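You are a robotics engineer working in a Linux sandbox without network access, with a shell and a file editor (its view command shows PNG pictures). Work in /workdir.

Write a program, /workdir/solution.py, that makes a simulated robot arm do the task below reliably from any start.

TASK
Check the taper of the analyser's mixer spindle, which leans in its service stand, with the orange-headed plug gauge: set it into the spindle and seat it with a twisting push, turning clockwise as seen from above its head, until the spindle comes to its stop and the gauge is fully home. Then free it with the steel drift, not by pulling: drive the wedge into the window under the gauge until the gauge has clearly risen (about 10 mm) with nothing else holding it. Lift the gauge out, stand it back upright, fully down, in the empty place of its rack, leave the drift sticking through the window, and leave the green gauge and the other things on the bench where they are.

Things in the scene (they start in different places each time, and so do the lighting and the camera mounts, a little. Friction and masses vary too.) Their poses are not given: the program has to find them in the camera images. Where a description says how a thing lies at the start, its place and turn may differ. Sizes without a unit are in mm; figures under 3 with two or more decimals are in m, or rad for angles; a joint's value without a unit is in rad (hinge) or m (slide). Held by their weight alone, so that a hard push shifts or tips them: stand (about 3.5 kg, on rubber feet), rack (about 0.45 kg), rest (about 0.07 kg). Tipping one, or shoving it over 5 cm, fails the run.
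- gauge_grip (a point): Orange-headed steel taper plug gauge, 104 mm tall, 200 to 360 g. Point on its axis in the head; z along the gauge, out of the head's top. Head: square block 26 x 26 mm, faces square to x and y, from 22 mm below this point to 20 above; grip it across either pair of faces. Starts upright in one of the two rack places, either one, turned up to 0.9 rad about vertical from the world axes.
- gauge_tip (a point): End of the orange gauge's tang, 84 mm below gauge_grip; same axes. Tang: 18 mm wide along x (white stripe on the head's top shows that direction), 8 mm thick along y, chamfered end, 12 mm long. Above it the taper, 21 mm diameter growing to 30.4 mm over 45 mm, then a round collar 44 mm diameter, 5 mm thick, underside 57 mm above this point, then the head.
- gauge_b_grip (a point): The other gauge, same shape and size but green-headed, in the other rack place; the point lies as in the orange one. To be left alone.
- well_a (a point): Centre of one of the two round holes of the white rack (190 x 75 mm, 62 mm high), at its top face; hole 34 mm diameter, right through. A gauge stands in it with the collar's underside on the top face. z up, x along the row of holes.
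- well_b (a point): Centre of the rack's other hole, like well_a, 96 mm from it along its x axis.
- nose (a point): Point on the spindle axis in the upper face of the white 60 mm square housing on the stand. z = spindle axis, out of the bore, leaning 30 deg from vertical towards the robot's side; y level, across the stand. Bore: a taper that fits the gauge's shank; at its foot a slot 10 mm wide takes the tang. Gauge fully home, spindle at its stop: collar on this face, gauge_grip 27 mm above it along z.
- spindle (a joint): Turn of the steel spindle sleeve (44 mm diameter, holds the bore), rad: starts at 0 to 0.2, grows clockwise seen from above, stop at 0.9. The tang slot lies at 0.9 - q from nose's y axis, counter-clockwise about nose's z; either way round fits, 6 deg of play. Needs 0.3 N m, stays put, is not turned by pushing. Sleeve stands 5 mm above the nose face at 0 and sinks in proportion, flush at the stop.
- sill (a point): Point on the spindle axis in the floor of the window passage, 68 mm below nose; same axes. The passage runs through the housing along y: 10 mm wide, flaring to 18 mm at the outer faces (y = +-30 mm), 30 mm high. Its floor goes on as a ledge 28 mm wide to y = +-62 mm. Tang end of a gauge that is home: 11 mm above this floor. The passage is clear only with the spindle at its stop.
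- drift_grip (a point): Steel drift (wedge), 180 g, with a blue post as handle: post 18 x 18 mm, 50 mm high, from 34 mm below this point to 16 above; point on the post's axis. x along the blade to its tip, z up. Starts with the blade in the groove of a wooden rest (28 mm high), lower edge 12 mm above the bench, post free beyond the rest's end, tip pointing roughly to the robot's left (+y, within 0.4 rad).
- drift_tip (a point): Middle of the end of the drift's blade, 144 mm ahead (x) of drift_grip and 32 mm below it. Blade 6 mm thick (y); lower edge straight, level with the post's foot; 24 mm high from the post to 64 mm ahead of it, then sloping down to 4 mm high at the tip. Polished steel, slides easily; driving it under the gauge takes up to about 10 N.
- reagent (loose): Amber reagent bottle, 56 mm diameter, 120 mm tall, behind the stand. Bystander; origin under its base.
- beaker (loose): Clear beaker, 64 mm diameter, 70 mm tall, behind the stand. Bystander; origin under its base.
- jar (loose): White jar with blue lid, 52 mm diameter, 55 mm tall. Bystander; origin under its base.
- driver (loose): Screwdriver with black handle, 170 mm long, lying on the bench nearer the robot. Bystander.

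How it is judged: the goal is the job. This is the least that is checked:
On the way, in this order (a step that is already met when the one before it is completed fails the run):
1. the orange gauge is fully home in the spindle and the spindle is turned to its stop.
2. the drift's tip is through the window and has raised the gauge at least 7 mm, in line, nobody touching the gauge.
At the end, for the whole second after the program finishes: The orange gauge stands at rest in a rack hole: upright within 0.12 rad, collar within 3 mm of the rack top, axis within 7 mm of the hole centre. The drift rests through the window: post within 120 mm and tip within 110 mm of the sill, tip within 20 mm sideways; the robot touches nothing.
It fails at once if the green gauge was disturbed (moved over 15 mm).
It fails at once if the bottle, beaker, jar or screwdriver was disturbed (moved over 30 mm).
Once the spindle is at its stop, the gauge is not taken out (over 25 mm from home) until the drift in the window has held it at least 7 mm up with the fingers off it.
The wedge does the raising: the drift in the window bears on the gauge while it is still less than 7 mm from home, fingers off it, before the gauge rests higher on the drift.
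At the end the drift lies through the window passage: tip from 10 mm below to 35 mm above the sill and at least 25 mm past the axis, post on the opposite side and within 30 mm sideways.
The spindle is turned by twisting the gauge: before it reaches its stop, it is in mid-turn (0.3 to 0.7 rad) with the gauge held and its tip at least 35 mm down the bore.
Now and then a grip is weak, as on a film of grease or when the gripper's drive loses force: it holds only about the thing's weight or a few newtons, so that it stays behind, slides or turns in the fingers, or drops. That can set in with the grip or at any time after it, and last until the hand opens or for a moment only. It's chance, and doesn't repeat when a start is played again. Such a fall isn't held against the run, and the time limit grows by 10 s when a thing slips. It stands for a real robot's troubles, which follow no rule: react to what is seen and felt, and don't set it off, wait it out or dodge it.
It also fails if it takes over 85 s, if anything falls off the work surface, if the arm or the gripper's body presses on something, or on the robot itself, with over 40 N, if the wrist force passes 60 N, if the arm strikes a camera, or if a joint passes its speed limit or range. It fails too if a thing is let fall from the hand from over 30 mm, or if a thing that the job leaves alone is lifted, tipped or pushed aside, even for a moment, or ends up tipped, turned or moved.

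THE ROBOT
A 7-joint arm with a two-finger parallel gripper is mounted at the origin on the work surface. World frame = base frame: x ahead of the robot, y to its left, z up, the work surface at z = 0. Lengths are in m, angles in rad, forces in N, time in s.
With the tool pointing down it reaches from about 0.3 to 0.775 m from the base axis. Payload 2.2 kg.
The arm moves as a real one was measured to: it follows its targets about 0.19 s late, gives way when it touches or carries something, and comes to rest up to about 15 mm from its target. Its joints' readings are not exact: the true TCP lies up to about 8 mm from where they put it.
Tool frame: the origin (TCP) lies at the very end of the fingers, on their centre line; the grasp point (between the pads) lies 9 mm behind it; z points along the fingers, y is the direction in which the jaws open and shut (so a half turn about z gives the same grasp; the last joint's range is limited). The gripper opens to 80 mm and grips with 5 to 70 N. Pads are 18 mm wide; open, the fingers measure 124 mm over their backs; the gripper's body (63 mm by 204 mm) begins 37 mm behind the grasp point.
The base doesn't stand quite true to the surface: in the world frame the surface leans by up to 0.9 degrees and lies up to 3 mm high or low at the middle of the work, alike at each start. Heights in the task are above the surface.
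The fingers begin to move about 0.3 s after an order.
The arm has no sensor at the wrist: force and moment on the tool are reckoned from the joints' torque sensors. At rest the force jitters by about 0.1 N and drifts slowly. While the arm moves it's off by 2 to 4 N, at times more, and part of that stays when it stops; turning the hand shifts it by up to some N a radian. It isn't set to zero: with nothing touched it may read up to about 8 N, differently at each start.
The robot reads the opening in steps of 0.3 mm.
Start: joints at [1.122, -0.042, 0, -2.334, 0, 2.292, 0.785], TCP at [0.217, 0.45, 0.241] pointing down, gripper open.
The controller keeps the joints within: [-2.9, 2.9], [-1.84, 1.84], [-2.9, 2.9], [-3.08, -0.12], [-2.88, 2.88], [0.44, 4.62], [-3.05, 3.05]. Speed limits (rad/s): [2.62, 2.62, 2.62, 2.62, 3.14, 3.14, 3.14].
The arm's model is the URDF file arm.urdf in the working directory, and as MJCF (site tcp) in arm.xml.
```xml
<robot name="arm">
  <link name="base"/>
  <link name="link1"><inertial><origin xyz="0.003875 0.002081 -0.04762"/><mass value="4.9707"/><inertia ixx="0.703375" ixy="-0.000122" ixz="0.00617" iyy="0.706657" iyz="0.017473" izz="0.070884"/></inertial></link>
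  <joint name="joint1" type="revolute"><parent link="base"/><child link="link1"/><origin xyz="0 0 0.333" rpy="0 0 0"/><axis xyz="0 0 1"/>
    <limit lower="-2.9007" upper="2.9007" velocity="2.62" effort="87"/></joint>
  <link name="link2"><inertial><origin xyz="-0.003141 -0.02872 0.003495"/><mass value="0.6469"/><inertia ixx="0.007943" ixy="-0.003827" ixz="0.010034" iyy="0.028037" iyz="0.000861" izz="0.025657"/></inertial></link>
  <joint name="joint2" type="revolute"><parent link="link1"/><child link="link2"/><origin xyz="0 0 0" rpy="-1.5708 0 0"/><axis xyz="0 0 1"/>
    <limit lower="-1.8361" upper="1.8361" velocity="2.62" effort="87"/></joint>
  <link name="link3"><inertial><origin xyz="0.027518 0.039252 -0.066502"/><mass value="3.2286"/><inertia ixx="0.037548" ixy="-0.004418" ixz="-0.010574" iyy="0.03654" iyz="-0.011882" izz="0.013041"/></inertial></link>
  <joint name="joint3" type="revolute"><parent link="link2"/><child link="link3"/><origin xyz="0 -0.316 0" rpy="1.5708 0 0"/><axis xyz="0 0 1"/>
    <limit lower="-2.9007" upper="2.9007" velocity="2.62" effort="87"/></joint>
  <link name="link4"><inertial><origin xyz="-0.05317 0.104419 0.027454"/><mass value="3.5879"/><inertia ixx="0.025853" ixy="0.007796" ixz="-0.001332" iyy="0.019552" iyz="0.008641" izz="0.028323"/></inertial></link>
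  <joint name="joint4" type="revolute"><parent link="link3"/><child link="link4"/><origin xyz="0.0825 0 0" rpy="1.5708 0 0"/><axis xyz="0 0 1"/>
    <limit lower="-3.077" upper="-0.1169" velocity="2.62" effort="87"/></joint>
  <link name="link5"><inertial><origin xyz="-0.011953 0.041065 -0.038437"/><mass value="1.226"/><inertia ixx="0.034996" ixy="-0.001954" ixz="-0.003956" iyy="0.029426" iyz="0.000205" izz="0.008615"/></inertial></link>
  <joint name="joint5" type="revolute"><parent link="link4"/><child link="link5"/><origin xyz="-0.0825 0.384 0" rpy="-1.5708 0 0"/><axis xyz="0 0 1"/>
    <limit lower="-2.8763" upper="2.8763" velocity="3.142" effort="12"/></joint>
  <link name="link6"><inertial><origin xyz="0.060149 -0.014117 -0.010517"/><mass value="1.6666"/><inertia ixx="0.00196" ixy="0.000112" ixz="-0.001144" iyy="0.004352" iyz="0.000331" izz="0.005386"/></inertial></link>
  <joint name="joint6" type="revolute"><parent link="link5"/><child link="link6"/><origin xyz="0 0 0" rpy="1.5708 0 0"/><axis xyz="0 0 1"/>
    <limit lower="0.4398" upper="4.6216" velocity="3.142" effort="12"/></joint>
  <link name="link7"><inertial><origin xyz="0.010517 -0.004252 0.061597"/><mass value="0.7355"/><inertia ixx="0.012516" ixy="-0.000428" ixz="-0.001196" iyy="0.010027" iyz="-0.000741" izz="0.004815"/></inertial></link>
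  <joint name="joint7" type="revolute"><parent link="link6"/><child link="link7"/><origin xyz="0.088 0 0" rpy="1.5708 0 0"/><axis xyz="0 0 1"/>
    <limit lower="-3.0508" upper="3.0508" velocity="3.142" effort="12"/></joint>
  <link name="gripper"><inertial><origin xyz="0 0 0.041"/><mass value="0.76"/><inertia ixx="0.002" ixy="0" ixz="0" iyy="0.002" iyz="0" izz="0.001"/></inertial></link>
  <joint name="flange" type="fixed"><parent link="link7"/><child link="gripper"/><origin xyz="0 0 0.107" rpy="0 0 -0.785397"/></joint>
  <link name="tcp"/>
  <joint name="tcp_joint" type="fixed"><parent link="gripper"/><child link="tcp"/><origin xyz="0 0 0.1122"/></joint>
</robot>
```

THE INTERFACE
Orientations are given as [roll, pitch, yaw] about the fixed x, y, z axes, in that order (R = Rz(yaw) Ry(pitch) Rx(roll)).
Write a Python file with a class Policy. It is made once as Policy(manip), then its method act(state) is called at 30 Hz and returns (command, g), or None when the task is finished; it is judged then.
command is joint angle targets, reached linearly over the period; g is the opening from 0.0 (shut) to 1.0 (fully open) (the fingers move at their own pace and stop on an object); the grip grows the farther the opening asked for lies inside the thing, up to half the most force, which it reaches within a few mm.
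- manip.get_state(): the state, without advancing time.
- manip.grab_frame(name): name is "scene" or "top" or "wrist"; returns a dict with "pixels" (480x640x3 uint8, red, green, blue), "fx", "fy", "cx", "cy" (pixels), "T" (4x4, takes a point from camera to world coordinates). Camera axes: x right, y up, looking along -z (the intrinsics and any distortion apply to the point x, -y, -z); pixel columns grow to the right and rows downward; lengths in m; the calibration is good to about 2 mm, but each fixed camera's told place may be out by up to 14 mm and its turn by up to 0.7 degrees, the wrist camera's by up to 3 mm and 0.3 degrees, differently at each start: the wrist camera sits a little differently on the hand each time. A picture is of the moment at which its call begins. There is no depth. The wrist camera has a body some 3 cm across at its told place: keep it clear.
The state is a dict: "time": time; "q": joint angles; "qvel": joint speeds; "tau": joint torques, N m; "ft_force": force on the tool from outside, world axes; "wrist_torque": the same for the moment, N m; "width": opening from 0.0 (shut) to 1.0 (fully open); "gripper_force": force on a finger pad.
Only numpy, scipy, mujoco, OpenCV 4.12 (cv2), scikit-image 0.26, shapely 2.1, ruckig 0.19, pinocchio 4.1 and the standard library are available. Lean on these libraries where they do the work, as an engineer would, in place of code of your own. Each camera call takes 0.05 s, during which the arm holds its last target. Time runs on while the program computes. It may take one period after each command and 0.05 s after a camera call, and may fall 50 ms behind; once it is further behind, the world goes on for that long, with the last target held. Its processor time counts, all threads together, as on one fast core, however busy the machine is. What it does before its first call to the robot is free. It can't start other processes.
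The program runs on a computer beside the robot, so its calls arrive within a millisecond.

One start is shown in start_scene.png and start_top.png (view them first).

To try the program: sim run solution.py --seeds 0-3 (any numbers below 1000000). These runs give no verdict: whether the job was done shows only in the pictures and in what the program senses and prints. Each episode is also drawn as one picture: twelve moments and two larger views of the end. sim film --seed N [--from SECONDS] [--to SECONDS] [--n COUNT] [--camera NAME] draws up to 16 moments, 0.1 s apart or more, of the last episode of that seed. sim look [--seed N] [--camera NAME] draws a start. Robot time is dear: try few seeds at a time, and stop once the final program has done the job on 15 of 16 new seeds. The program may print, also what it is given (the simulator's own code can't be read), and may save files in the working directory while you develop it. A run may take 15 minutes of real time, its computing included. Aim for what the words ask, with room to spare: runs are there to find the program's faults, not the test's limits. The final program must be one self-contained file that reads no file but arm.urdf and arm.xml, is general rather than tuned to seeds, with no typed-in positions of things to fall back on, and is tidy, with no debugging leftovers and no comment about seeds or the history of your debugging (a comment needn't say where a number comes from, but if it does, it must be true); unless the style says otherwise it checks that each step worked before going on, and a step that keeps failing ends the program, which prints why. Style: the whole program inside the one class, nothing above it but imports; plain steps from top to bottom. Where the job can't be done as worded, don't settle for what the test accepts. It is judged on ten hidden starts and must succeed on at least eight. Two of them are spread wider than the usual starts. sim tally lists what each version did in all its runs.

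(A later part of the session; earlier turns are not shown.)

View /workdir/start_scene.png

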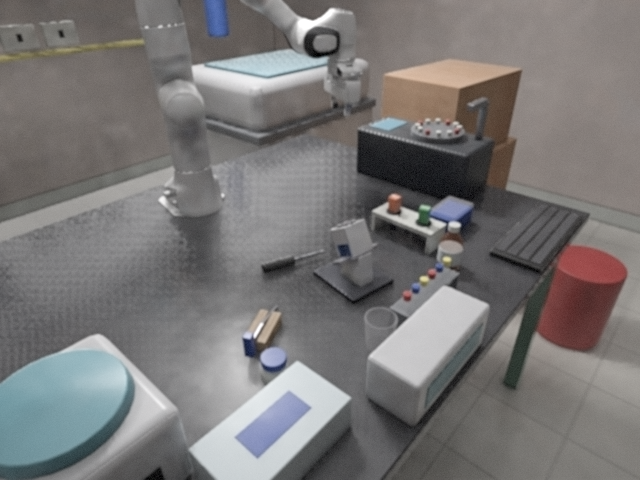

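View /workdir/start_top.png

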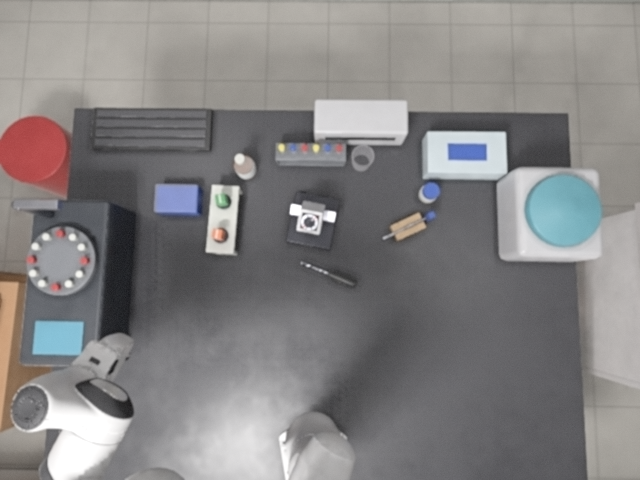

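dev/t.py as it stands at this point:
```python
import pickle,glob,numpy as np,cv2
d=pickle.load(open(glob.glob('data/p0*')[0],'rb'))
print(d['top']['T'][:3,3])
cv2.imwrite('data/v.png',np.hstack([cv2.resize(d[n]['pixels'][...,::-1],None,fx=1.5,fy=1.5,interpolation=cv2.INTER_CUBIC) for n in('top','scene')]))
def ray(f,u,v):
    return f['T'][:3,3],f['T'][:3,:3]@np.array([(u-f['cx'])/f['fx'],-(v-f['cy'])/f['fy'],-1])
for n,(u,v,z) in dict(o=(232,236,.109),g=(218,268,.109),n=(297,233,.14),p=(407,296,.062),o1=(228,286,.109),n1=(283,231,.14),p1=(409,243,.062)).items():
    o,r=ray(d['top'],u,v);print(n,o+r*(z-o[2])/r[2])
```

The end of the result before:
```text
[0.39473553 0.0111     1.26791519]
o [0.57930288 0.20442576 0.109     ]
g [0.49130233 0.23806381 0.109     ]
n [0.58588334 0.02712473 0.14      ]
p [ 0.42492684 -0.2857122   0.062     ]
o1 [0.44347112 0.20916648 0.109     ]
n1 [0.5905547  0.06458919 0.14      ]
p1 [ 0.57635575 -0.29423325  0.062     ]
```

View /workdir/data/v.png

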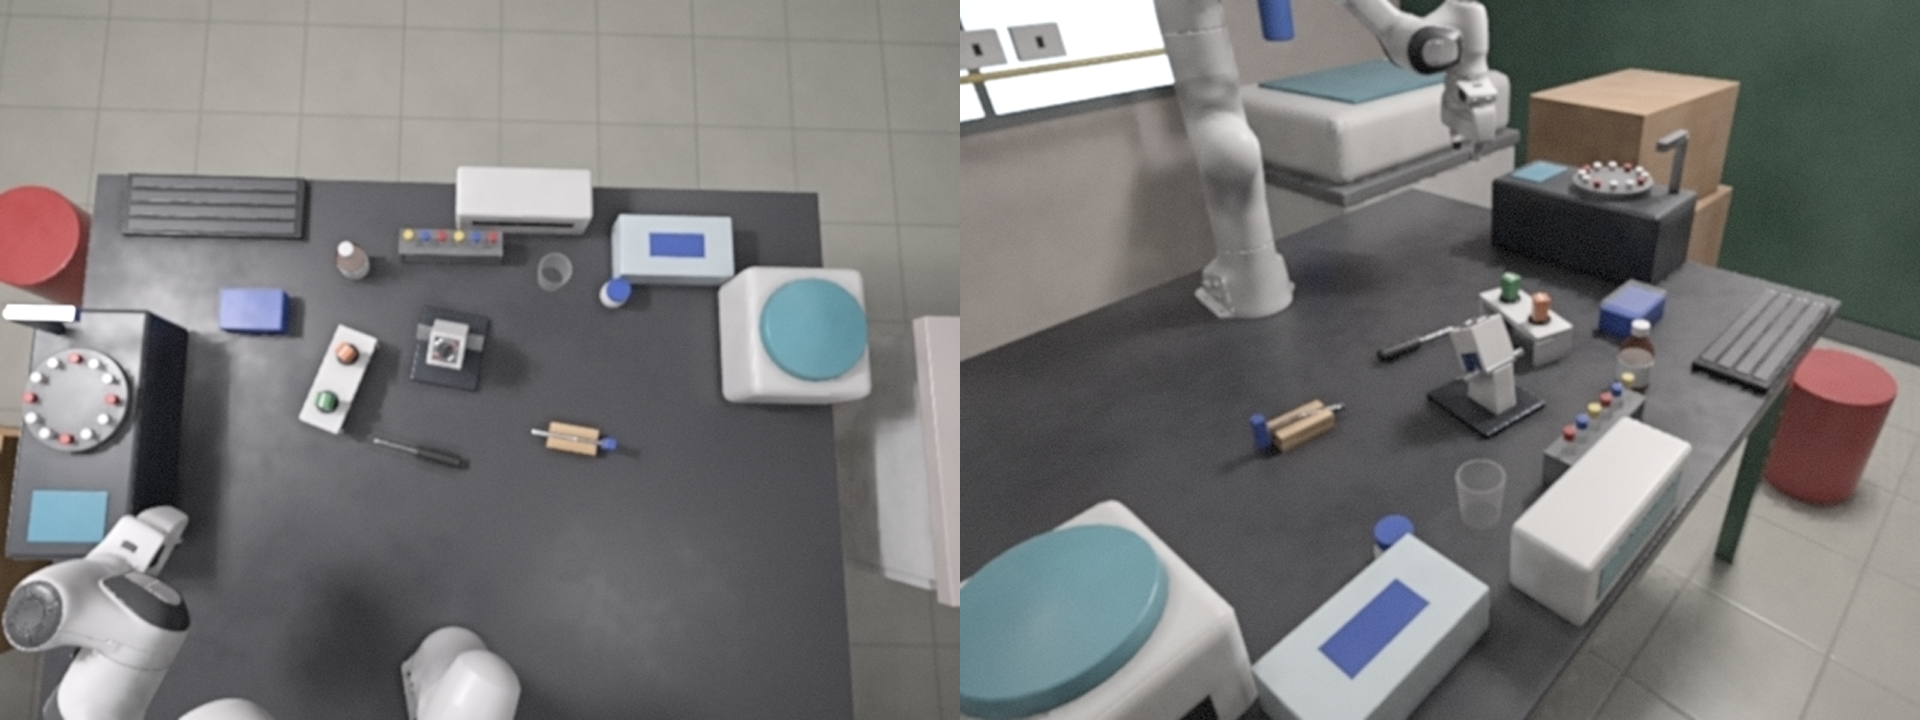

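```bash
cd /workdir; cat > dev/p1.py <<'E'
import numpy as np, pickle, time, mujoco
from scipy.spatial.transform import Rotation as Ro, Slerp
class Policy:
    def __init__(s, manip):
        s.m=manip; s.M=mujoco.MjModel.from_xml_path('arm.xml'); s.D=mujoco.MjData(s.M)
        s.log=[];s.fr=[];s.gen=s.run();s.g=1.
    def fk(s,q):
        s.D.qpos[:]=q;mujoco.mj_kinematics(s.M,s.D);mujoco.mj_comPos(s.M,s.D)
        J=np.zeros((6,7));mujoco.mj_jacSite(s.M,s.D,J[:3],J[3:],0)
        return s.D.site_xpos[0].copy(),s.D.site_xmat[0].reshape(3,3).copy(),J
    def ik(s,p,R,q):
        q=q.copy()
        for i in range(6):
            a,B,J=s.fk(q);e=np.r_[p-a,Ro.from_matrix(R@B.T).as_rotvec()]
            Ji=J.T@np.linalg.inv(J@J.T+1e-5*np.eye(6));z=np.zeros(7);z[2]=-q[2]*.02
            q+=Ji@e+z-Ji@J@z
        return q
    def move(s,p,R,T,wait=.8):
        p0,R0,_=s.fk(s.q);sl=Slerp([0,1],Ro.from_matrix([R0,R]));n=int(T*30)
        for i in range(1,n+1):
            u=i/n;u=u**3*(10-15*u+6*u*u)
            s.q=s.ik(p0+u*(p-p0),sl(u).as_matrix(),s.q);yield s.q
        for i in range(int(wait*30)): yield s.q
        a,B,_=s.fk(s.st['q']);print(round(s.st['time'],2),((a-p)*1e3).round(1),np.degrees(Ro.from_matrix(B@R.T).as_rotvec()).round(2),((s.st['q']-s.q)*1e3).round(1),s.st['ft_force'].round(1))
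    def snap(s,*names):
        for n in names or ['wrist']:
            st=s.m.get_state();f=s.m.grab_frame(n);f['st']=st;f['name']=n;s.fr.append(f)
    def run(s):
        s.q=s.st['q'].copy()
        def down(y): return Ro.from_euler('xyz',[np.pi,0,y]).as_matrix()
        s.snap('top','scene','wrist')
        yield from s.move(np.array([.579,.204,.24]),down(0),2);s.snap()
        yield from s.move(np.array([.579,.204,.15]),down(0),1);s.snap()
        yield from s.move(np.array([.579,.204,.24]),down(0),.8,0)
        N=Ro.from_euler('xyz',[0,-np.pi/6,-.12]).as_matrix();n=np.array([.586,.027,.14])
        yield from s.move(n+N[:,2]*.15,N@down(0),1.5);s.snap()
        yield from s.move(n+N[:,2]*.08,N@down(0),1);s.snap()
        yield from s.move(n+N[:,2]*.10,N@down(1.57),1.5);s.snap()
        s.g=.25
        yield from s.move(n+N[:,2]*.03-N[:,1]*.14,N@down(1.57),1.5);s.snap()
        s.g=0
        yield from s.move(np.array([.425,-.286,.2]),down(1.45),1.5);s.snap()
        s.g=.6
        yield from s.move(np.array([.425,-.286,.11]),down(1.45),1);s.snap()
        yield from s.move(np.array([.425,-.286,.11]),down(1.45)@Ro.from_euler('y',.6).as_matrix(),1.2);s.snap('wrist','scene')
        # slow ramps
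        R=down(1.45)@Ro.from_euler('y',.6).as_matrix()
        yield from s.move(np.array([.44,-.286,.11]),R,1.5,.5)
        yield from s.move(np.array([.425,-.286,.11]),R,1.5,.5)
        pickle.dump((s.log,s.fr),open('/workdir/data/p1.pkl','wb'))
    def act(s, st):
        s.st=st
        q=next(s.gen,None)
        if q is None: return None
        s.log.append((st,q.copy(),s.g))
        return q,s.g
E
time sim run dev/p1.py --seeds 2; python3 -c "
import pickle,cv2,numpy as np
l,f=pickle.load(open('data/p1.pkl','rb'))
ims=[x['pixels'][...,::-1] for x in f[3:12]]
cv2.imwrite('data/v.png',np.vstack([np.hstack(ims[i:i+3]) for i in range(0,9,3)]))"
```

View /workdir/data/v.png

```text
seed 2: ran (26.15 s)
  peaks (forces smoothed over 0.04 s; joint_speed as a share of its limit): {'wrist_N': 1.35, 'joint_speed': 0.62}
  printed:
    2.95 [-2.7 -2.7 -3.7] [-0.34 -0.77  0.76] [ 16.6 -10.1 -17.3 -28.1  -7.2  28.4  -9.6] [-1.7 -1.9 -3.3]
    4.8 [-3.  -1.6 -3.7] [-0.4   1.1   0.49] [ 17.    6.3 -18.7   4.   10.2 -18.4 -16.1] [ 0.1 -1.7 -1.4]
    5.65 [  3.    1.8 -15.4] [ 0.55 -0.42  0.44] [ 18.9  24.1 -20.9 -10.1  16.5  44.1 -18.8] [-0.7 -1.1 -2.7]
    7.95 [ 1.5 -0.2 -6.1] [-0.32  1.61  0.26] [ 19.6  18.8 -14.9  15.4  18.4 -24.9 -22.9] [-2.  -0.9 -3.2]
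    9.8 [-6.  -0.7 -3.9] [-0.67  1.34  0.05] [ 13.3  -7.8  -6.4 -11.3  22.3 -23.6 -23.8] [-2.1 -2.  -3.3]
    12.15 [ 3.9 -1.2 -6.6] [ 0.11  0.2  -0.34] [-12.3  26.4   5.7  15.3 -27.5   7.3  28.1] [ 0.  -1.2 -3. ]
    14.5 [-6.4  1.9 -2.7] [-0.02  1.27 -0.34] [ 15.  -11.8 -16.4 -10.5 -24.2 -21.2  30.3] [ 0.3 -0.7 -4. ]
    16.85 [-0.6  3.2 -3.7] [ 0.11 -0.92 -0.79] [-16.6  -4.1  18.7 -20.6  14.3  28.8   5.2] [ 0.4 -0.7 -3.3]
    18.7 [-2.8  4.5 -3. ] [ 1.13  0.55 -0.84] [-16.8   2.1  18.7  -2.2  12.3 -14.7   5.4] [ 0.3 -0.5 -2.1]
    20.75 [-3.4  1.2 -3. ] [-1.38  0.7  -0.08] [ -1.1 -10.    7.7 -22.1 -19.   30.4  16.3] [-1.1 -0.8 -4.7]
    22.85 [-4.3  1.  -2.1] [-1.17  0.11  0.23] [-16.5 -13.   20.7 -25.7 -18.7  30.8   4. ] [-0.4 -1.6 -3.5]
    24.85 [ 2.6 -1.8 -5. ] [-0.88  0.58 -0.05] [ -5.3  12.3  12.7   7.1 -16.8  18.8  17.7] [ 1.  -1.2 -2.1]
seed 2 drawn, picture: /workdir/pics/film_3_2.png
1 run

real	0m26.108s
user	0m0.027s
sys	0m0.004s
```

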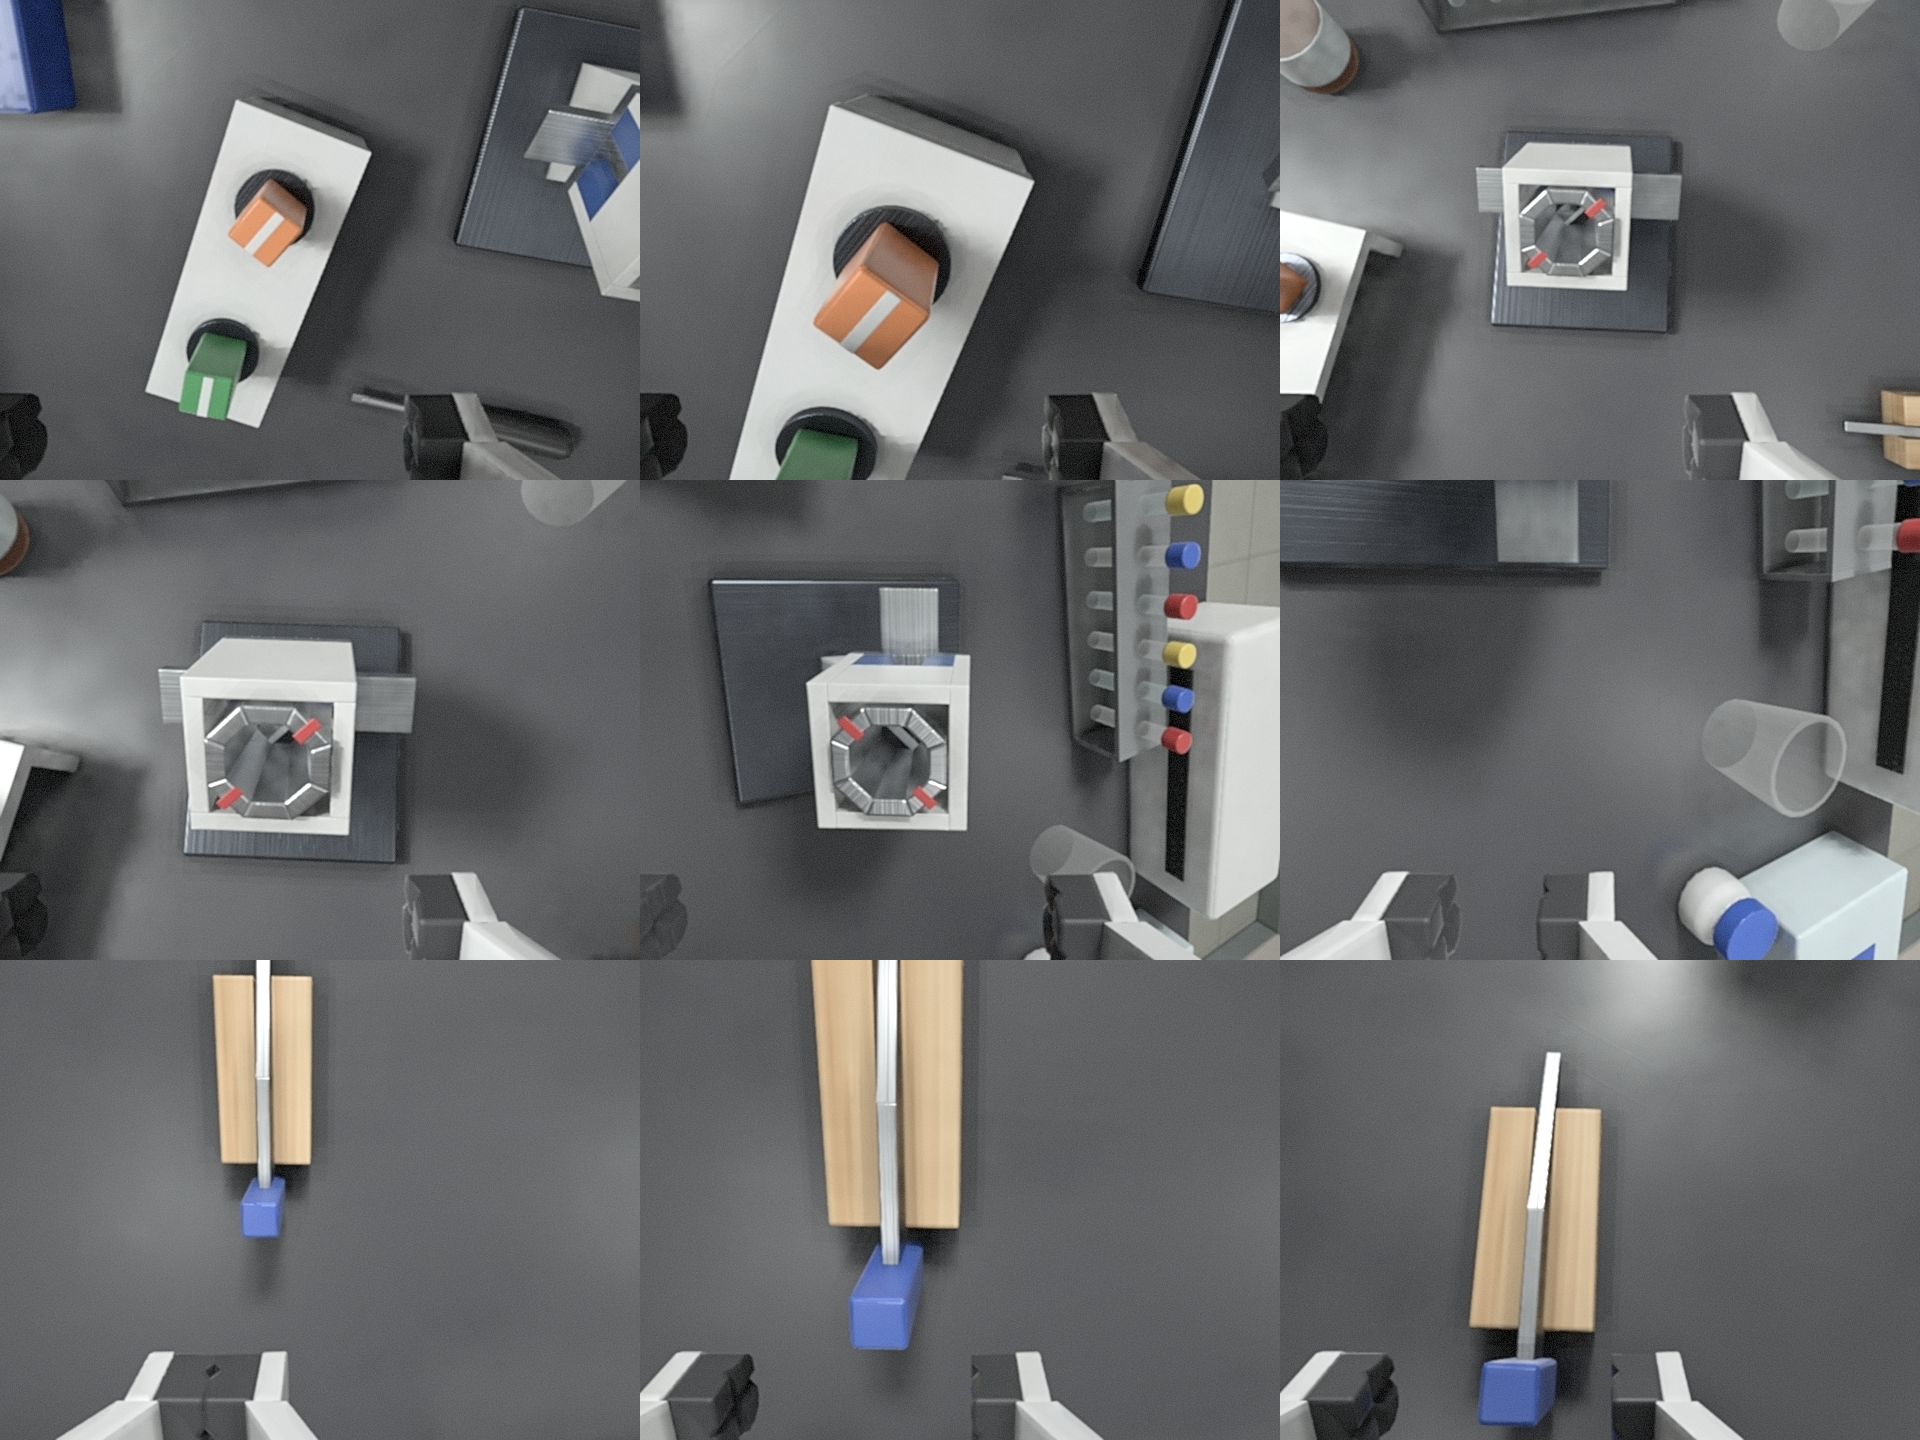

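```bash
cd /workdir; python3 -c "import matplotlib" ; cat > dev/plot.py <<'E'
import numpy as np,cv2
def plot(panels,fn='data/v.png',W=1800,H=200):
    out=[]
    cols=[(0,0,220),(0,150,0),(220,0,0),(0,0,0),(200,0,200),(0,160,200),(200,200,0)]
    for name,t,Y in panels:
        Y=np.array(Y,float).reshape(len(t),-1);t=np.array(t)
        im=np.full((H,W,3),255,np.uint8);lo,hi=np.nanmin(Y),np.nanmax(Y)+1e-9
        X=lambda t_:(t_-t[0])/(t[-1]-t[0])*(W-10)+5;y=lambda v:H-8-(v-lo)/(hi-lo)*(H-16)
        for k in range(int(np.ceil(t[0])),int(t[-1])+1):
            cv2.line(im,(int(X(k)),0),(int(X(k)),H),(225,225,225));cv2.putText(im,str(k),(int(X(k)),H-3),0,.4,(90,90,90))
        if lo<0<hi: cv2.line(im,(0,int(y(0))),(W,int(y(0))),(180,180,180))
        for j in range(Y.shape[1]): cv2.polylines(im,[np.c_[X(t),y(Y[:,j])].astype(np.int32)],False,cols[j%7],1,cv2.LINE_AA)
        cv2.putText(im,f'{name} [{lo:.3g},{hi:.3g}]',(5,14),0,.5,(0,0,0));im[-1]=0;out.append(im)
    cv2.imwrite(fn,np.vstack(out))
E
cat > dev/t.py <<'E'
import pickle,numpy as np,mujoco,sys
sys.path.insert(0,'dev');from plot import plot
np.set_printoptions(precision=3,suppress=True,linewidth=150)
l,f=pickle.load(open('data/p1.pkl','rb'))
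t=np.array([x[0]['time'] for x in l]);q=np.array([x[0]['q'] for x in l]);v=np.array([x[0]['qvel'] for x in l]);c=np.array([x[1] for x in l]);tau=np.array([x[0]['tau'] for x in l])
F=np.array([x[0]['ft_force'] for x in l]);Mo=np.array([x[0]['wrist_torque'] for x in l])
e=np.roll(c,1,0)-q;e[0]=0
plot([(f'j{j+1}',t,np.c_[np.clip(e[:,j],-.1,.1),np.clip(v[:,j]*.19,-.1,.1)]) for j in range(7)]+[('F',t,F),('M',t,Mo)])
a=np.gradient(v,t,axis=0)
for j in range(7):
    k=abs(v[:,j])>.02
    A=np.c_[v[:,j],np.sign(v[:,j]),a[:,j],np.ones(len(t))][k]
    x=np.linalg.lstsq(A,e[k,j],rcond=None)[0];print(j+1,x,np.std(A@x-e[k,j]))
print([(round(x[0]['time'],2),round(x[0]['width'],3)) for x in l if 12.1<x[0]['time']<13.6])
E
python3 dev/t.py
```

View /workdir/data/v.png

```text
1 [0.172 0.018 0.018 0.002] 0.007608023511135452
2 [ 0.207  0.017  0.026 -0.006] 0.010396129575139884
3 [0.186 0.013 0.015 0.006] 0.009671411813833927
4 [0.244 0.011 0.022 0.003] 0.011895213716878364
5 [0.168 0.022 0.011 0.003] 0.0044617318900395985
6 [ 0.177  0.028  0.013 -0.002] 0.005992594778363499
7 [ 0.192  0.02   0.013 -0.001] 0.010118400294021787
[(12.12, 1.0), (12.15, 1.0), (12.23, 1.0), (12.27, 1.0), (12.3, 1.0), (12.33, 1.0), (12.37, 1.0), (12.4, 1.0), (12.43, 1.0), (12.47, 1.0), (12.5, 1.0), (12.53, 0.987), (12.57, 0.957), (12.6, 0.922), (12.63, 0.884), (12.67, 0.845), (12.7, 0.806), (12.73, 0.763), (12.77, 0.724), (12.8, 0.681), (12.83, 0.638), (12.87, 0.599), (12.9, 0.556), (12.93, 0.517), (12.97, 0.474), (13.0, 0.431), (13.03, 0.392), (13.07, 0.349), (13.1, 0.31), (13.13, 0.28), (13.17, 0.263), (13.2, 0.259), (13.23, 0.254), (13.27, 0.25), (13.3, 0.25), (13.33, 0.25), (13.37, 0.25), (13.4, 0.25), (13.43, 0.25), (13.47, 0.25), (13.5, 0.25), (13.53, 0.25), (13.57, 0.25)]
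Traceback (most recent call last):
  File "<string>", line 1, in <module>
    import matplotlib
ModuleNotFoundError: No module named 'matplotlib'
```

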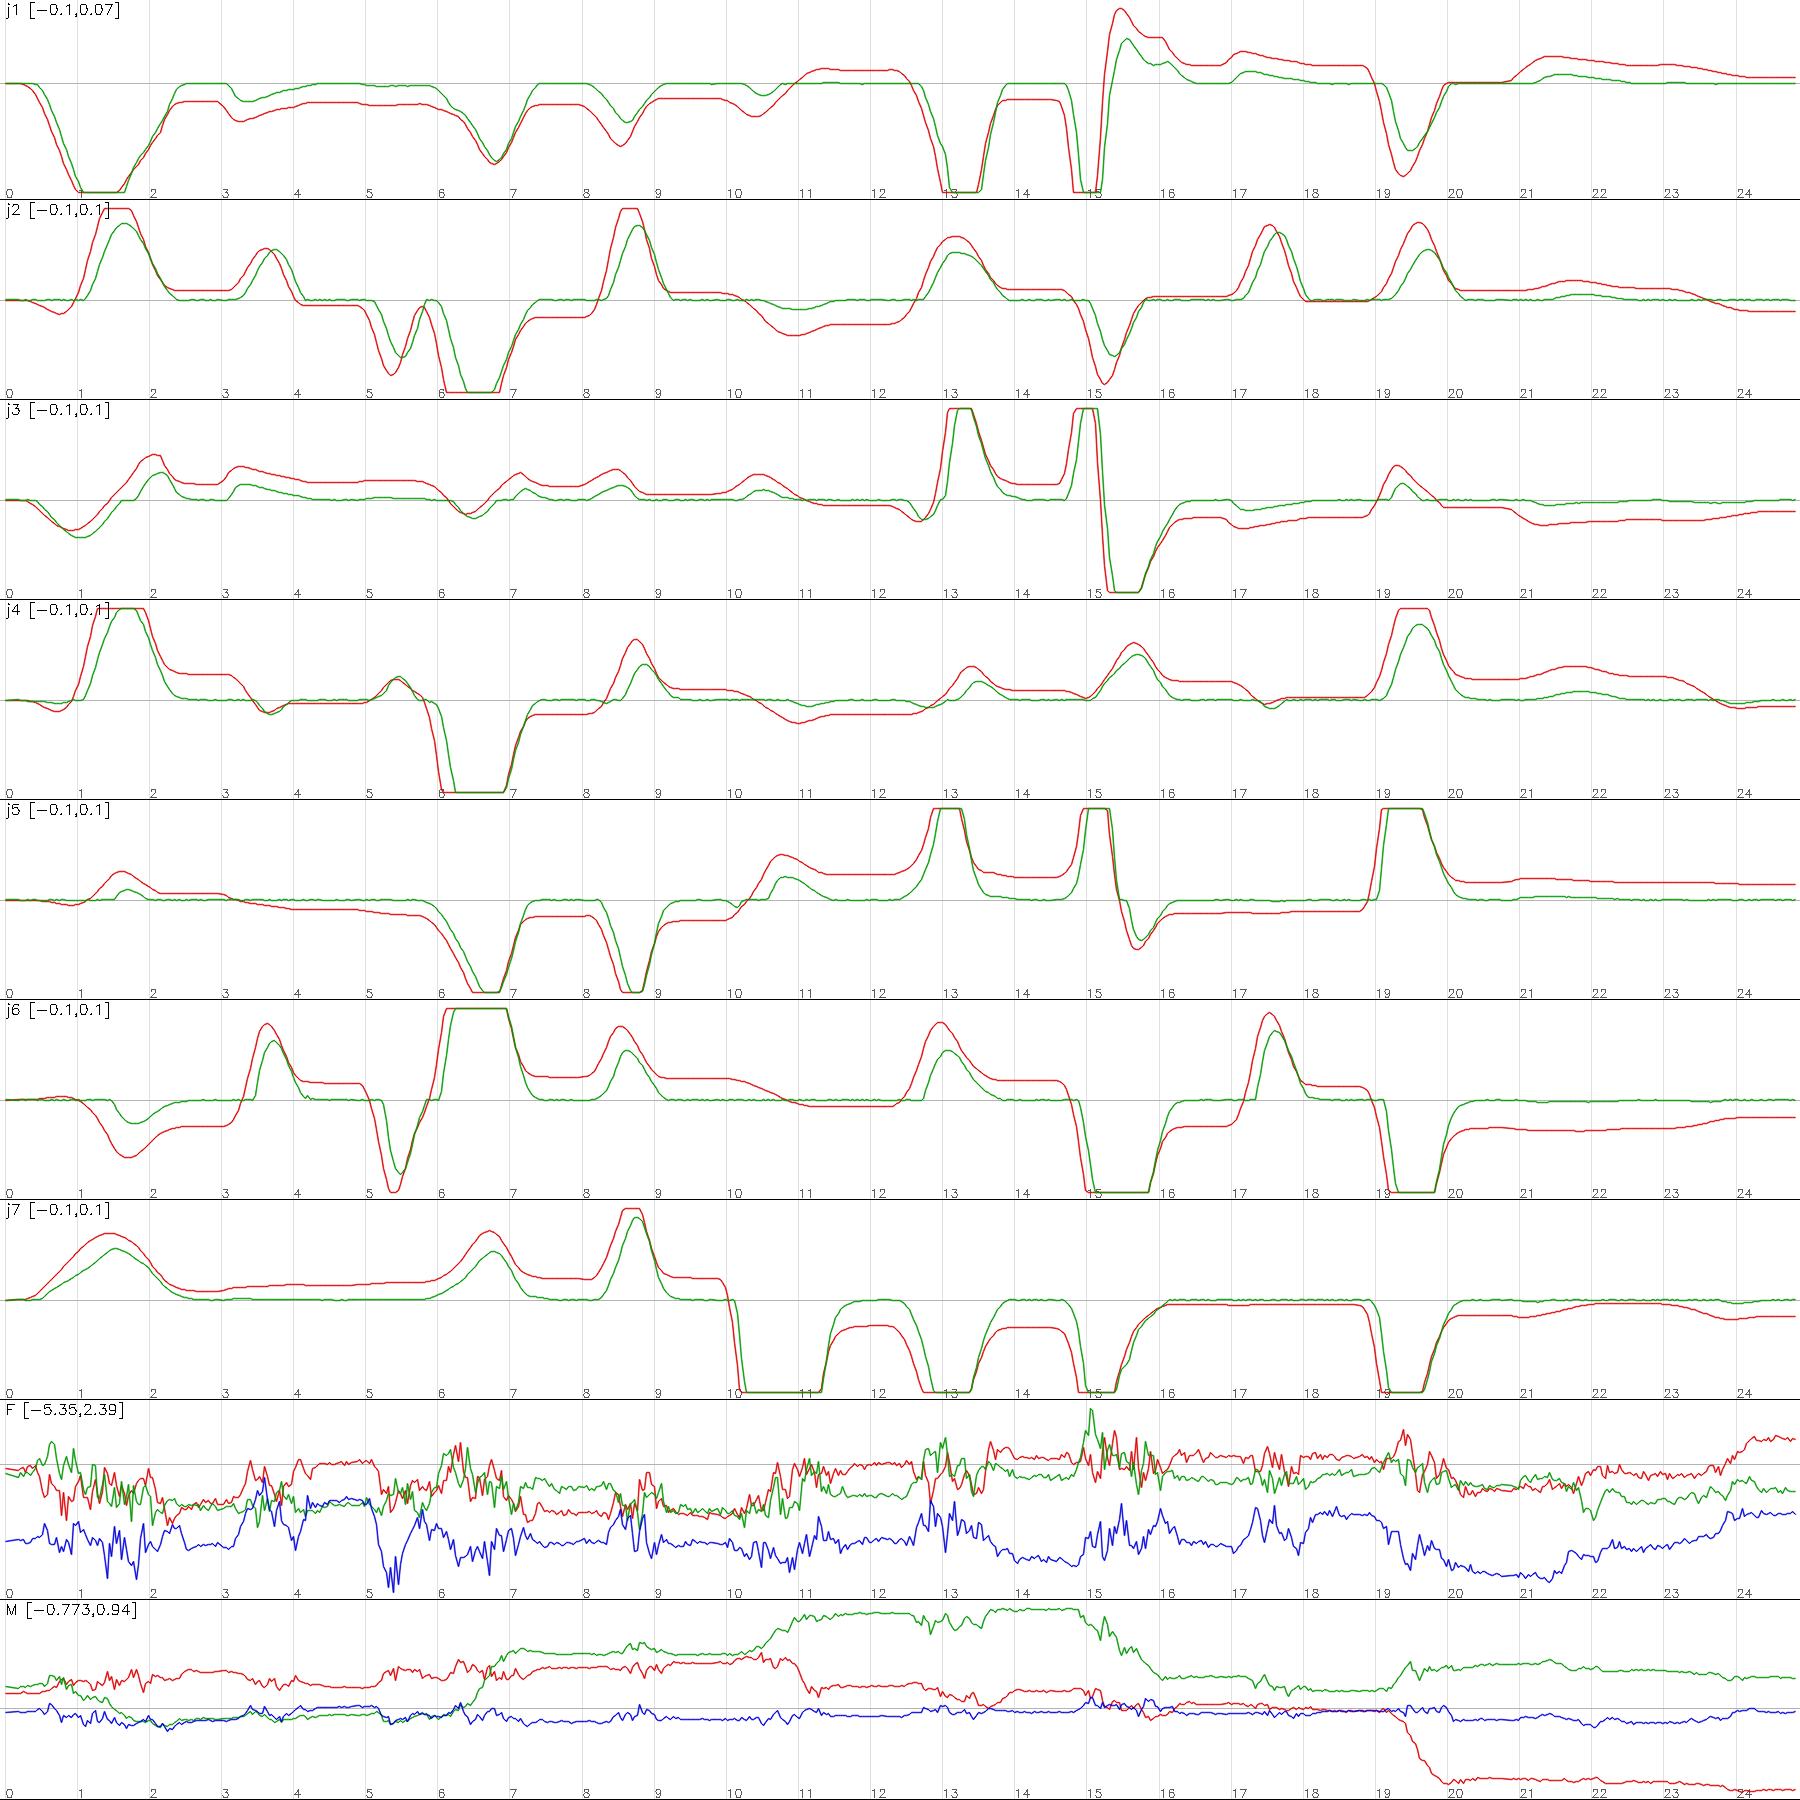

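```bash
cd /workdir; cat > dev/ident.py <<'E'
import pickle,numpy as np,mujoco,sys
sys.path.insert(0,'dev');from plot import plot
from scipy.optimize import least_squares
from scipy.interpolate import CubicSpline
np.set_printoptions(precision=3,suppress=True,linewidth=150)
l,f=pickle.load(open('data/p1.pkl','rb'))
t=np.array([x[0]['time'] for x in l]);q=np.array([x[0]['q'] for x in l]);v=np.array([x[0]['qvel'] for x in l]);c=np.array([x[1] for x in l]);tau=np.array([x[0]['tau'] for x in l])
m=mujoco.MjModel.from_xml_path('arm.xml');m.opt.gravity[:]=0;d=mujoco.MjData(m)
v2=np.gradient(q,t,axis=0);a=np.gradient(v2,t,axis=0)
Js=[];Jf=[];ID=[]
for i in range(len(t)):
    d.qpos[:]=q[i];d.qvel[:]=v2[i];d.qacc[:]=a[i];mujoco.mj_inverse(m,d);ID.append(d.qfrc_inverse.copy())
    J=np.zeros((6,7));mujoco.mj_jacSite(m,d,J[:3],J[3:],0);Js.append(J)
    J=np.zeros((6,7));mujoco.mj_jacBody(m,d,J[:3],J[3:],m.body('gripper').id);Jf.append(J)
ID=np.array(ID);Js=np.array(Js);Jf=np.array(Jf)
mv=abs(v2)>.015
def res(x,J,full=False):
    Kq,Dq,fr,b=x[:7],x[7:14],x[14:21],x[21:28];kx,kr,dx,dr,dl=x[28:33]
    cc=np.array([np.interp(t-dl,t+1/30,c[:,j]) for j in range(7)]).T
    e=cc-q
    w=np.einsum('nij,nj->ni',J,e)*np.repeat([kx,kr],3)-np.einsum('nij,nj->ni',J,v2)*np.repeat([dx,dr],3)
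    u=Kq*e-Dq*v2+np.einsum('nij,ni->nj',J,w)-ID
    if full:return u
    r=(u-fr*np.sign(v2)-b)[mv]
    return np.r_[r,(kx-400)*.1]
x0=np.r_[40,30,50,25,35,25,10,4,6,5,5,3,2,1,np.ones(7)*.5,np.zeros(7),400,15,37,2,.02]
for J in(Js,Jf):
    def r2(y): 
        x=x0.copy();x[14:28]=y[:14];x[32]=y[14];return res(x,J)
    r=least_squares(r2,np.r_[x0[14:28],.02]);print('fixed',r.x,r.fun.std())
    x=x0.copy();x[14:28]=r.x[:14];x[32]=r.x[14]
    r=least_squares(res,x0,args=(J,));print(r.x[:28].reshape(4,7),r.x[28:],r.fun.std())
u=res(x,Jf,True)
plot([(f'j{j+1}',t,np.c_[u[:,j],np.clip(v2[:,j]*20,-.5,.5)]) for j in range(7)])
E
python3 dev/ident.py
```

View /workdir/data/v.png

```text
fixed [ 0.832  0.897  1.007  0.778  0.942  0.969  0.372 -0.07  -1.363  0.161  1.072  0.164  0.362 -0.048  0.072] 0.2916081056727756
[[37.018 38.77  32.611 13.431 43.304 40.237  4.586]
 [ 5.213  7.114  4.     3.608  4.689  3.924  0.627]
 [ 0.527  1.067  0.669  0.567  0.927  1.243  0.138]
 [-0.015 -1.295  0.003  0.945  0.167  0.256  0.009]] [379.18    6.363  35.157   0.763   0.069] 0.21109266345547348
fixed [ 0.931  1.147  0.919  0.761  0.907  0.93   0.38  -0.122 -1.18   0.072  0.83   0.144  0.213 -0.05   0.071] 0.21366551268892583
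[[32.318 25.225 37.805 25.888 29.568 22.517  6.886]
 [ 4.831  5.775  4.908  5.924  3.254  2.254  0.88 ]
 [ 0.608  1.042  0.65   0.688  0.656  0.736  0.254]
 [-0.075 -1.126 -0.073  0.828  0.127  0.219 -0.006]] [394.514  13.821  38.019   1.899   0.062] 0.10529952928831547
```

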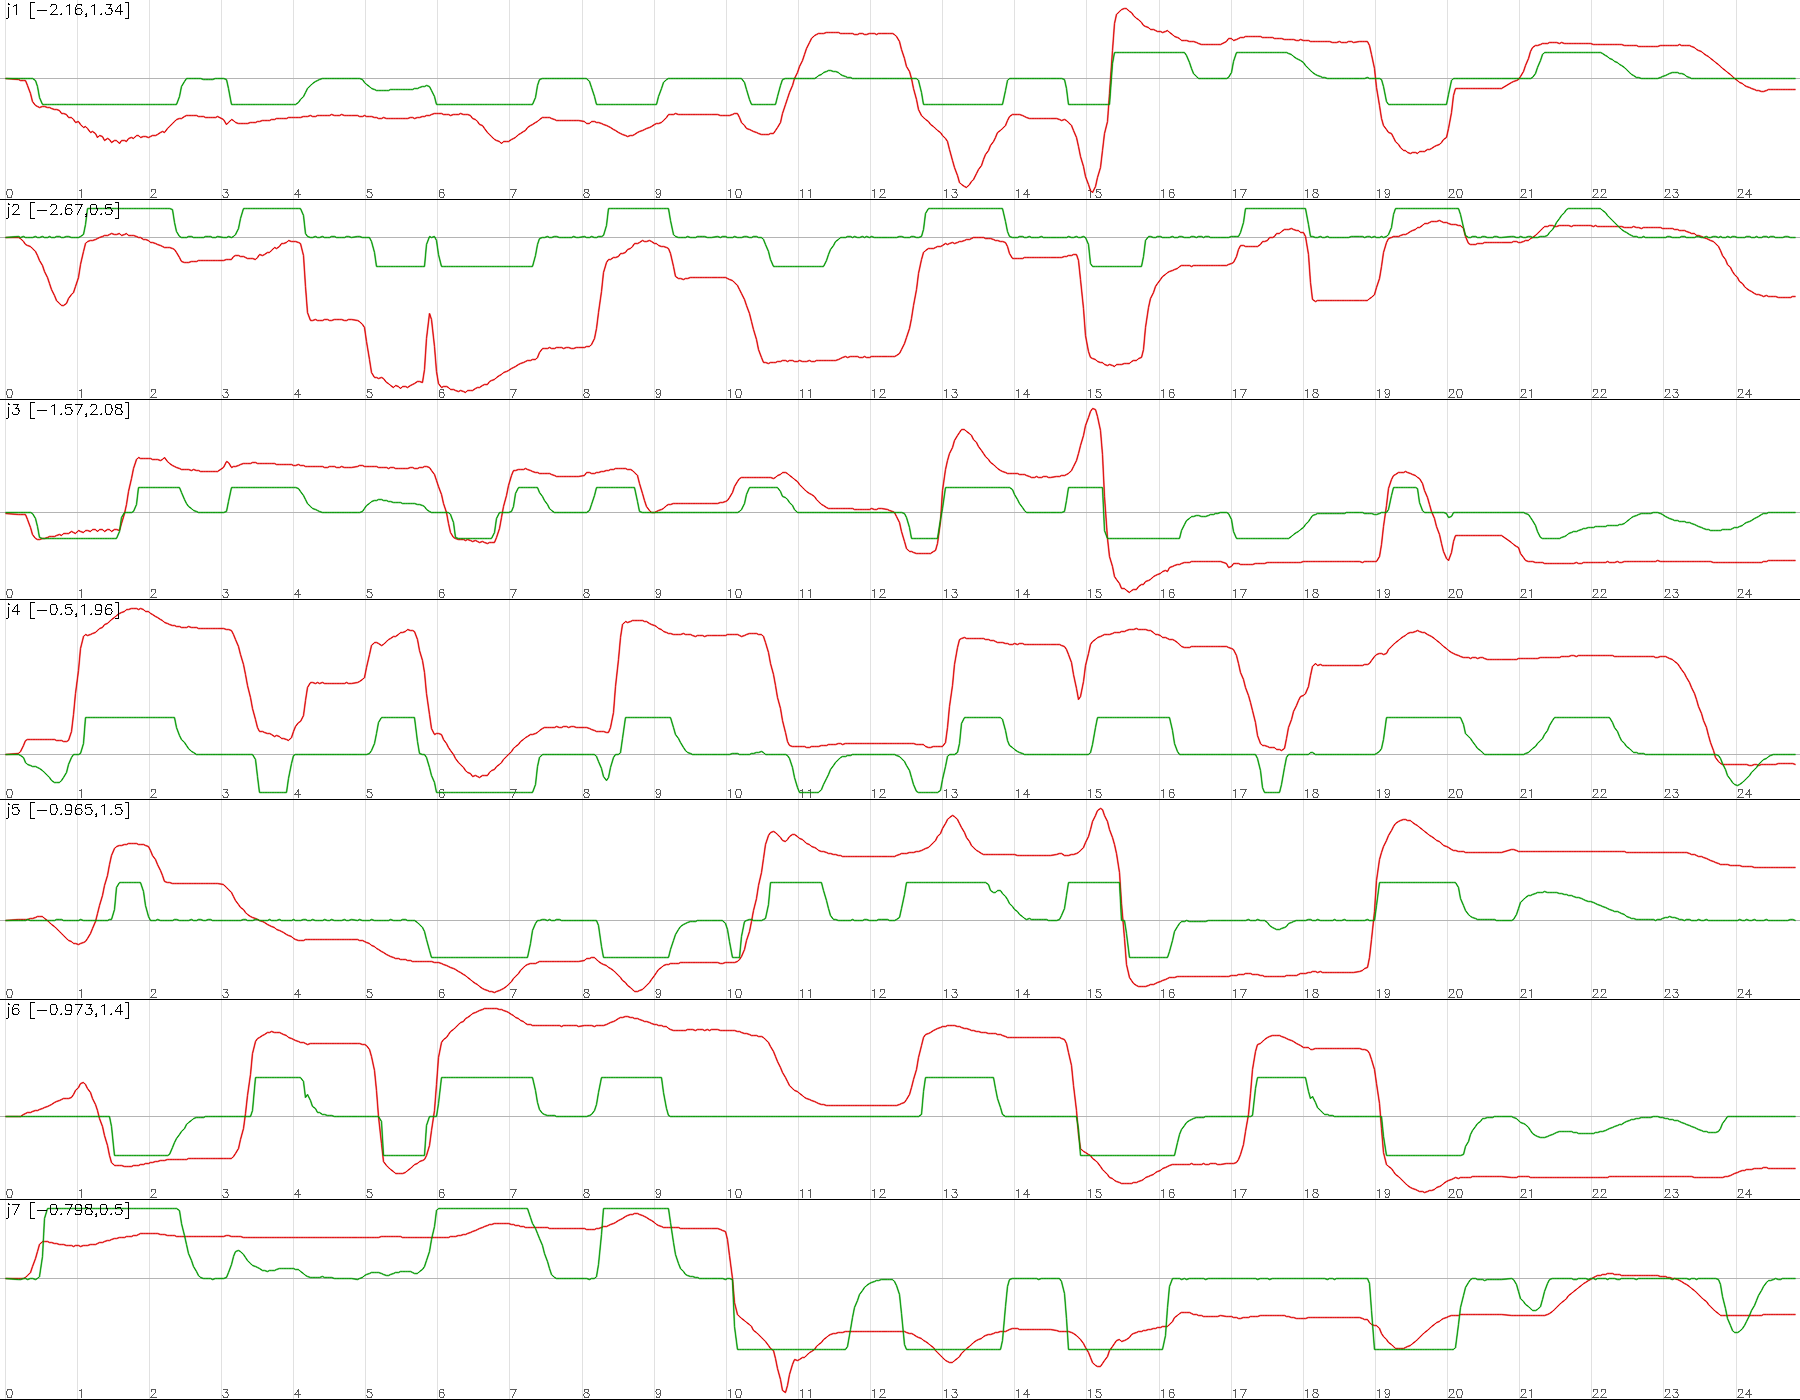

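```bash
cd /workdir; cat >> dev/ident.py <<'E'
def r3(y):
    x=x0.copy();x[7:28]=y[:21];x[32]=y[21];return res(x,Jf)
r=least_squares(r3,np.r_[x0[7:28],.06]);print('visc',r.x[:21].reshape(3,7),r.x[21],r.fun.std())
E
python3 dev/ident.py | tail -3
cat > dev/sur.py <<'E'
"""Offline surrogate of the arm, from the identified impedance."""
import numpy as np,mujoco
class Sur:
    def __init__(s,fs=1.,load=.2,delay=.062):
        s.m=m=mujoco.MjModel.from_xml_path('/workdir/arm.xml');m.opt.gravity[:]=0;m.opt.timestep=1/600;m.opt.integrator=3
        m.dof_frictionloss[:]=fs*np.array([.72,1.08,.78,.72,.76,.8,.31]);m.dof_solimp[:,:2]=.9999;m.dof_solref[:,0]=.004
        s.Dq=np.array([4,6,5,5,3,2,1.]);m.dof_damping[:]=s.Dq+[1.2,.2,.7,.7,.7,.5,.15]
        s.d=mujoco.MjData(m);s.d.qpos[:]=[1.122,-.042,0,-2.334,0,2.292,.785];mujoco.mj_forward(m,s.d)
        s.c=s.d.qpos.copy();s.buf=[s.c.copy()]*int(delay*600);s.load=load
    def step(s,c,n=20):
        m,d=s.m,s.d;J=np.zeros((6,7))
        for i in range(n):
            s.buf.append(s.c+(c-s.c)*(i+1)/n);e=s.buf.pop(0)-d.qpos
            mujoco.mj_jacBody(m,d,J[:3],J[3:],m.body('gripper').id)
            d.qfrc_applied[:]=np.array([40,30,50,25,35,25,10])*e+J.T@(np.repeat([400,15],3)*(J@e)-np.repeat([37,2],3)*(J@d.qvel))-J[2]*s.load*9.81
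            mujoco.mj_step(m,d)
        s.c=c.copy()
    def get_state(s): return dict(time=s.d.time,q=s.d.qpos+np.random.randn(7)*3e-6,qvel=s.d.qvel+np.random.randn(7)*1e-3,ft_force=np.zeros(3),wrist_torque=np.zeros(3),width=1.,gripper_force=0.)
if __name__=='__main__':
    import pickle
    l,f=pickle.load(open('data/p1.pkl','rb'));S=Sur();E=[]
    for st,c,g in l:
        if st['time']-S.d.time>.02:S.step(S.c,int(round((st['time']-S.d.time)*600)))
        E.append(S.d.qpos-st['q']);S.step(c)
    print((np.std(E,0)*1e3).round(1),(np.abs(E).max(0)*1e3).round(1))
E
python3 dev/sur.py
for s in 3 4 5 6 7 8 9 10; do sim look --seed $s --camera wrist >/dev/null; done; ls pics;  python3 -c "
import cv2,numpy as np,glob
fs=sorted(glob.glob('pics/look_*.png'),key=lambda s:int(s[10:-4]))[-8:]
ims=[cv2.resize(cv2.imread(f)[360:],None,fx=1.5,fy=1.5,interpolation=cv2.INTER_CUBIC) for f in fs]
cv2.imwrite('data/v.png',np.vstack([np.hstack(ims[i:i+2]) for i in range(0,8,2)]))"
```

View /workdir/data/v.png

```text
visc [[ 5.889  6.674  6.532  5.713  3.828  2.498  1.307]
 [ 0.73   1.115  0.825  0.691  0.76   0.816  0.318]
 [-0.062 -1.176 -0.039  0.835  0.141  0.222 -0.002]] 0.06402544656623621 0.11651503651425706
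[3.4 2.  3.3 1.7 2.4 1.8 5. ] [15.7  8.6 14.3  8.3 12.   4.3 28.3]
film_3_2.png
look_1.png
look_10.png
look_11.png
look_12.png
look_13.png
look_14.png
look_15.png
look_16.png
look_17.png
look_18.png
look_19.png
look_2.png
look_20.png
look_21.png
look_3.png
look_4.png
look_5.png
look_6.png
look_7.png
look_8.png
look_9.png
```

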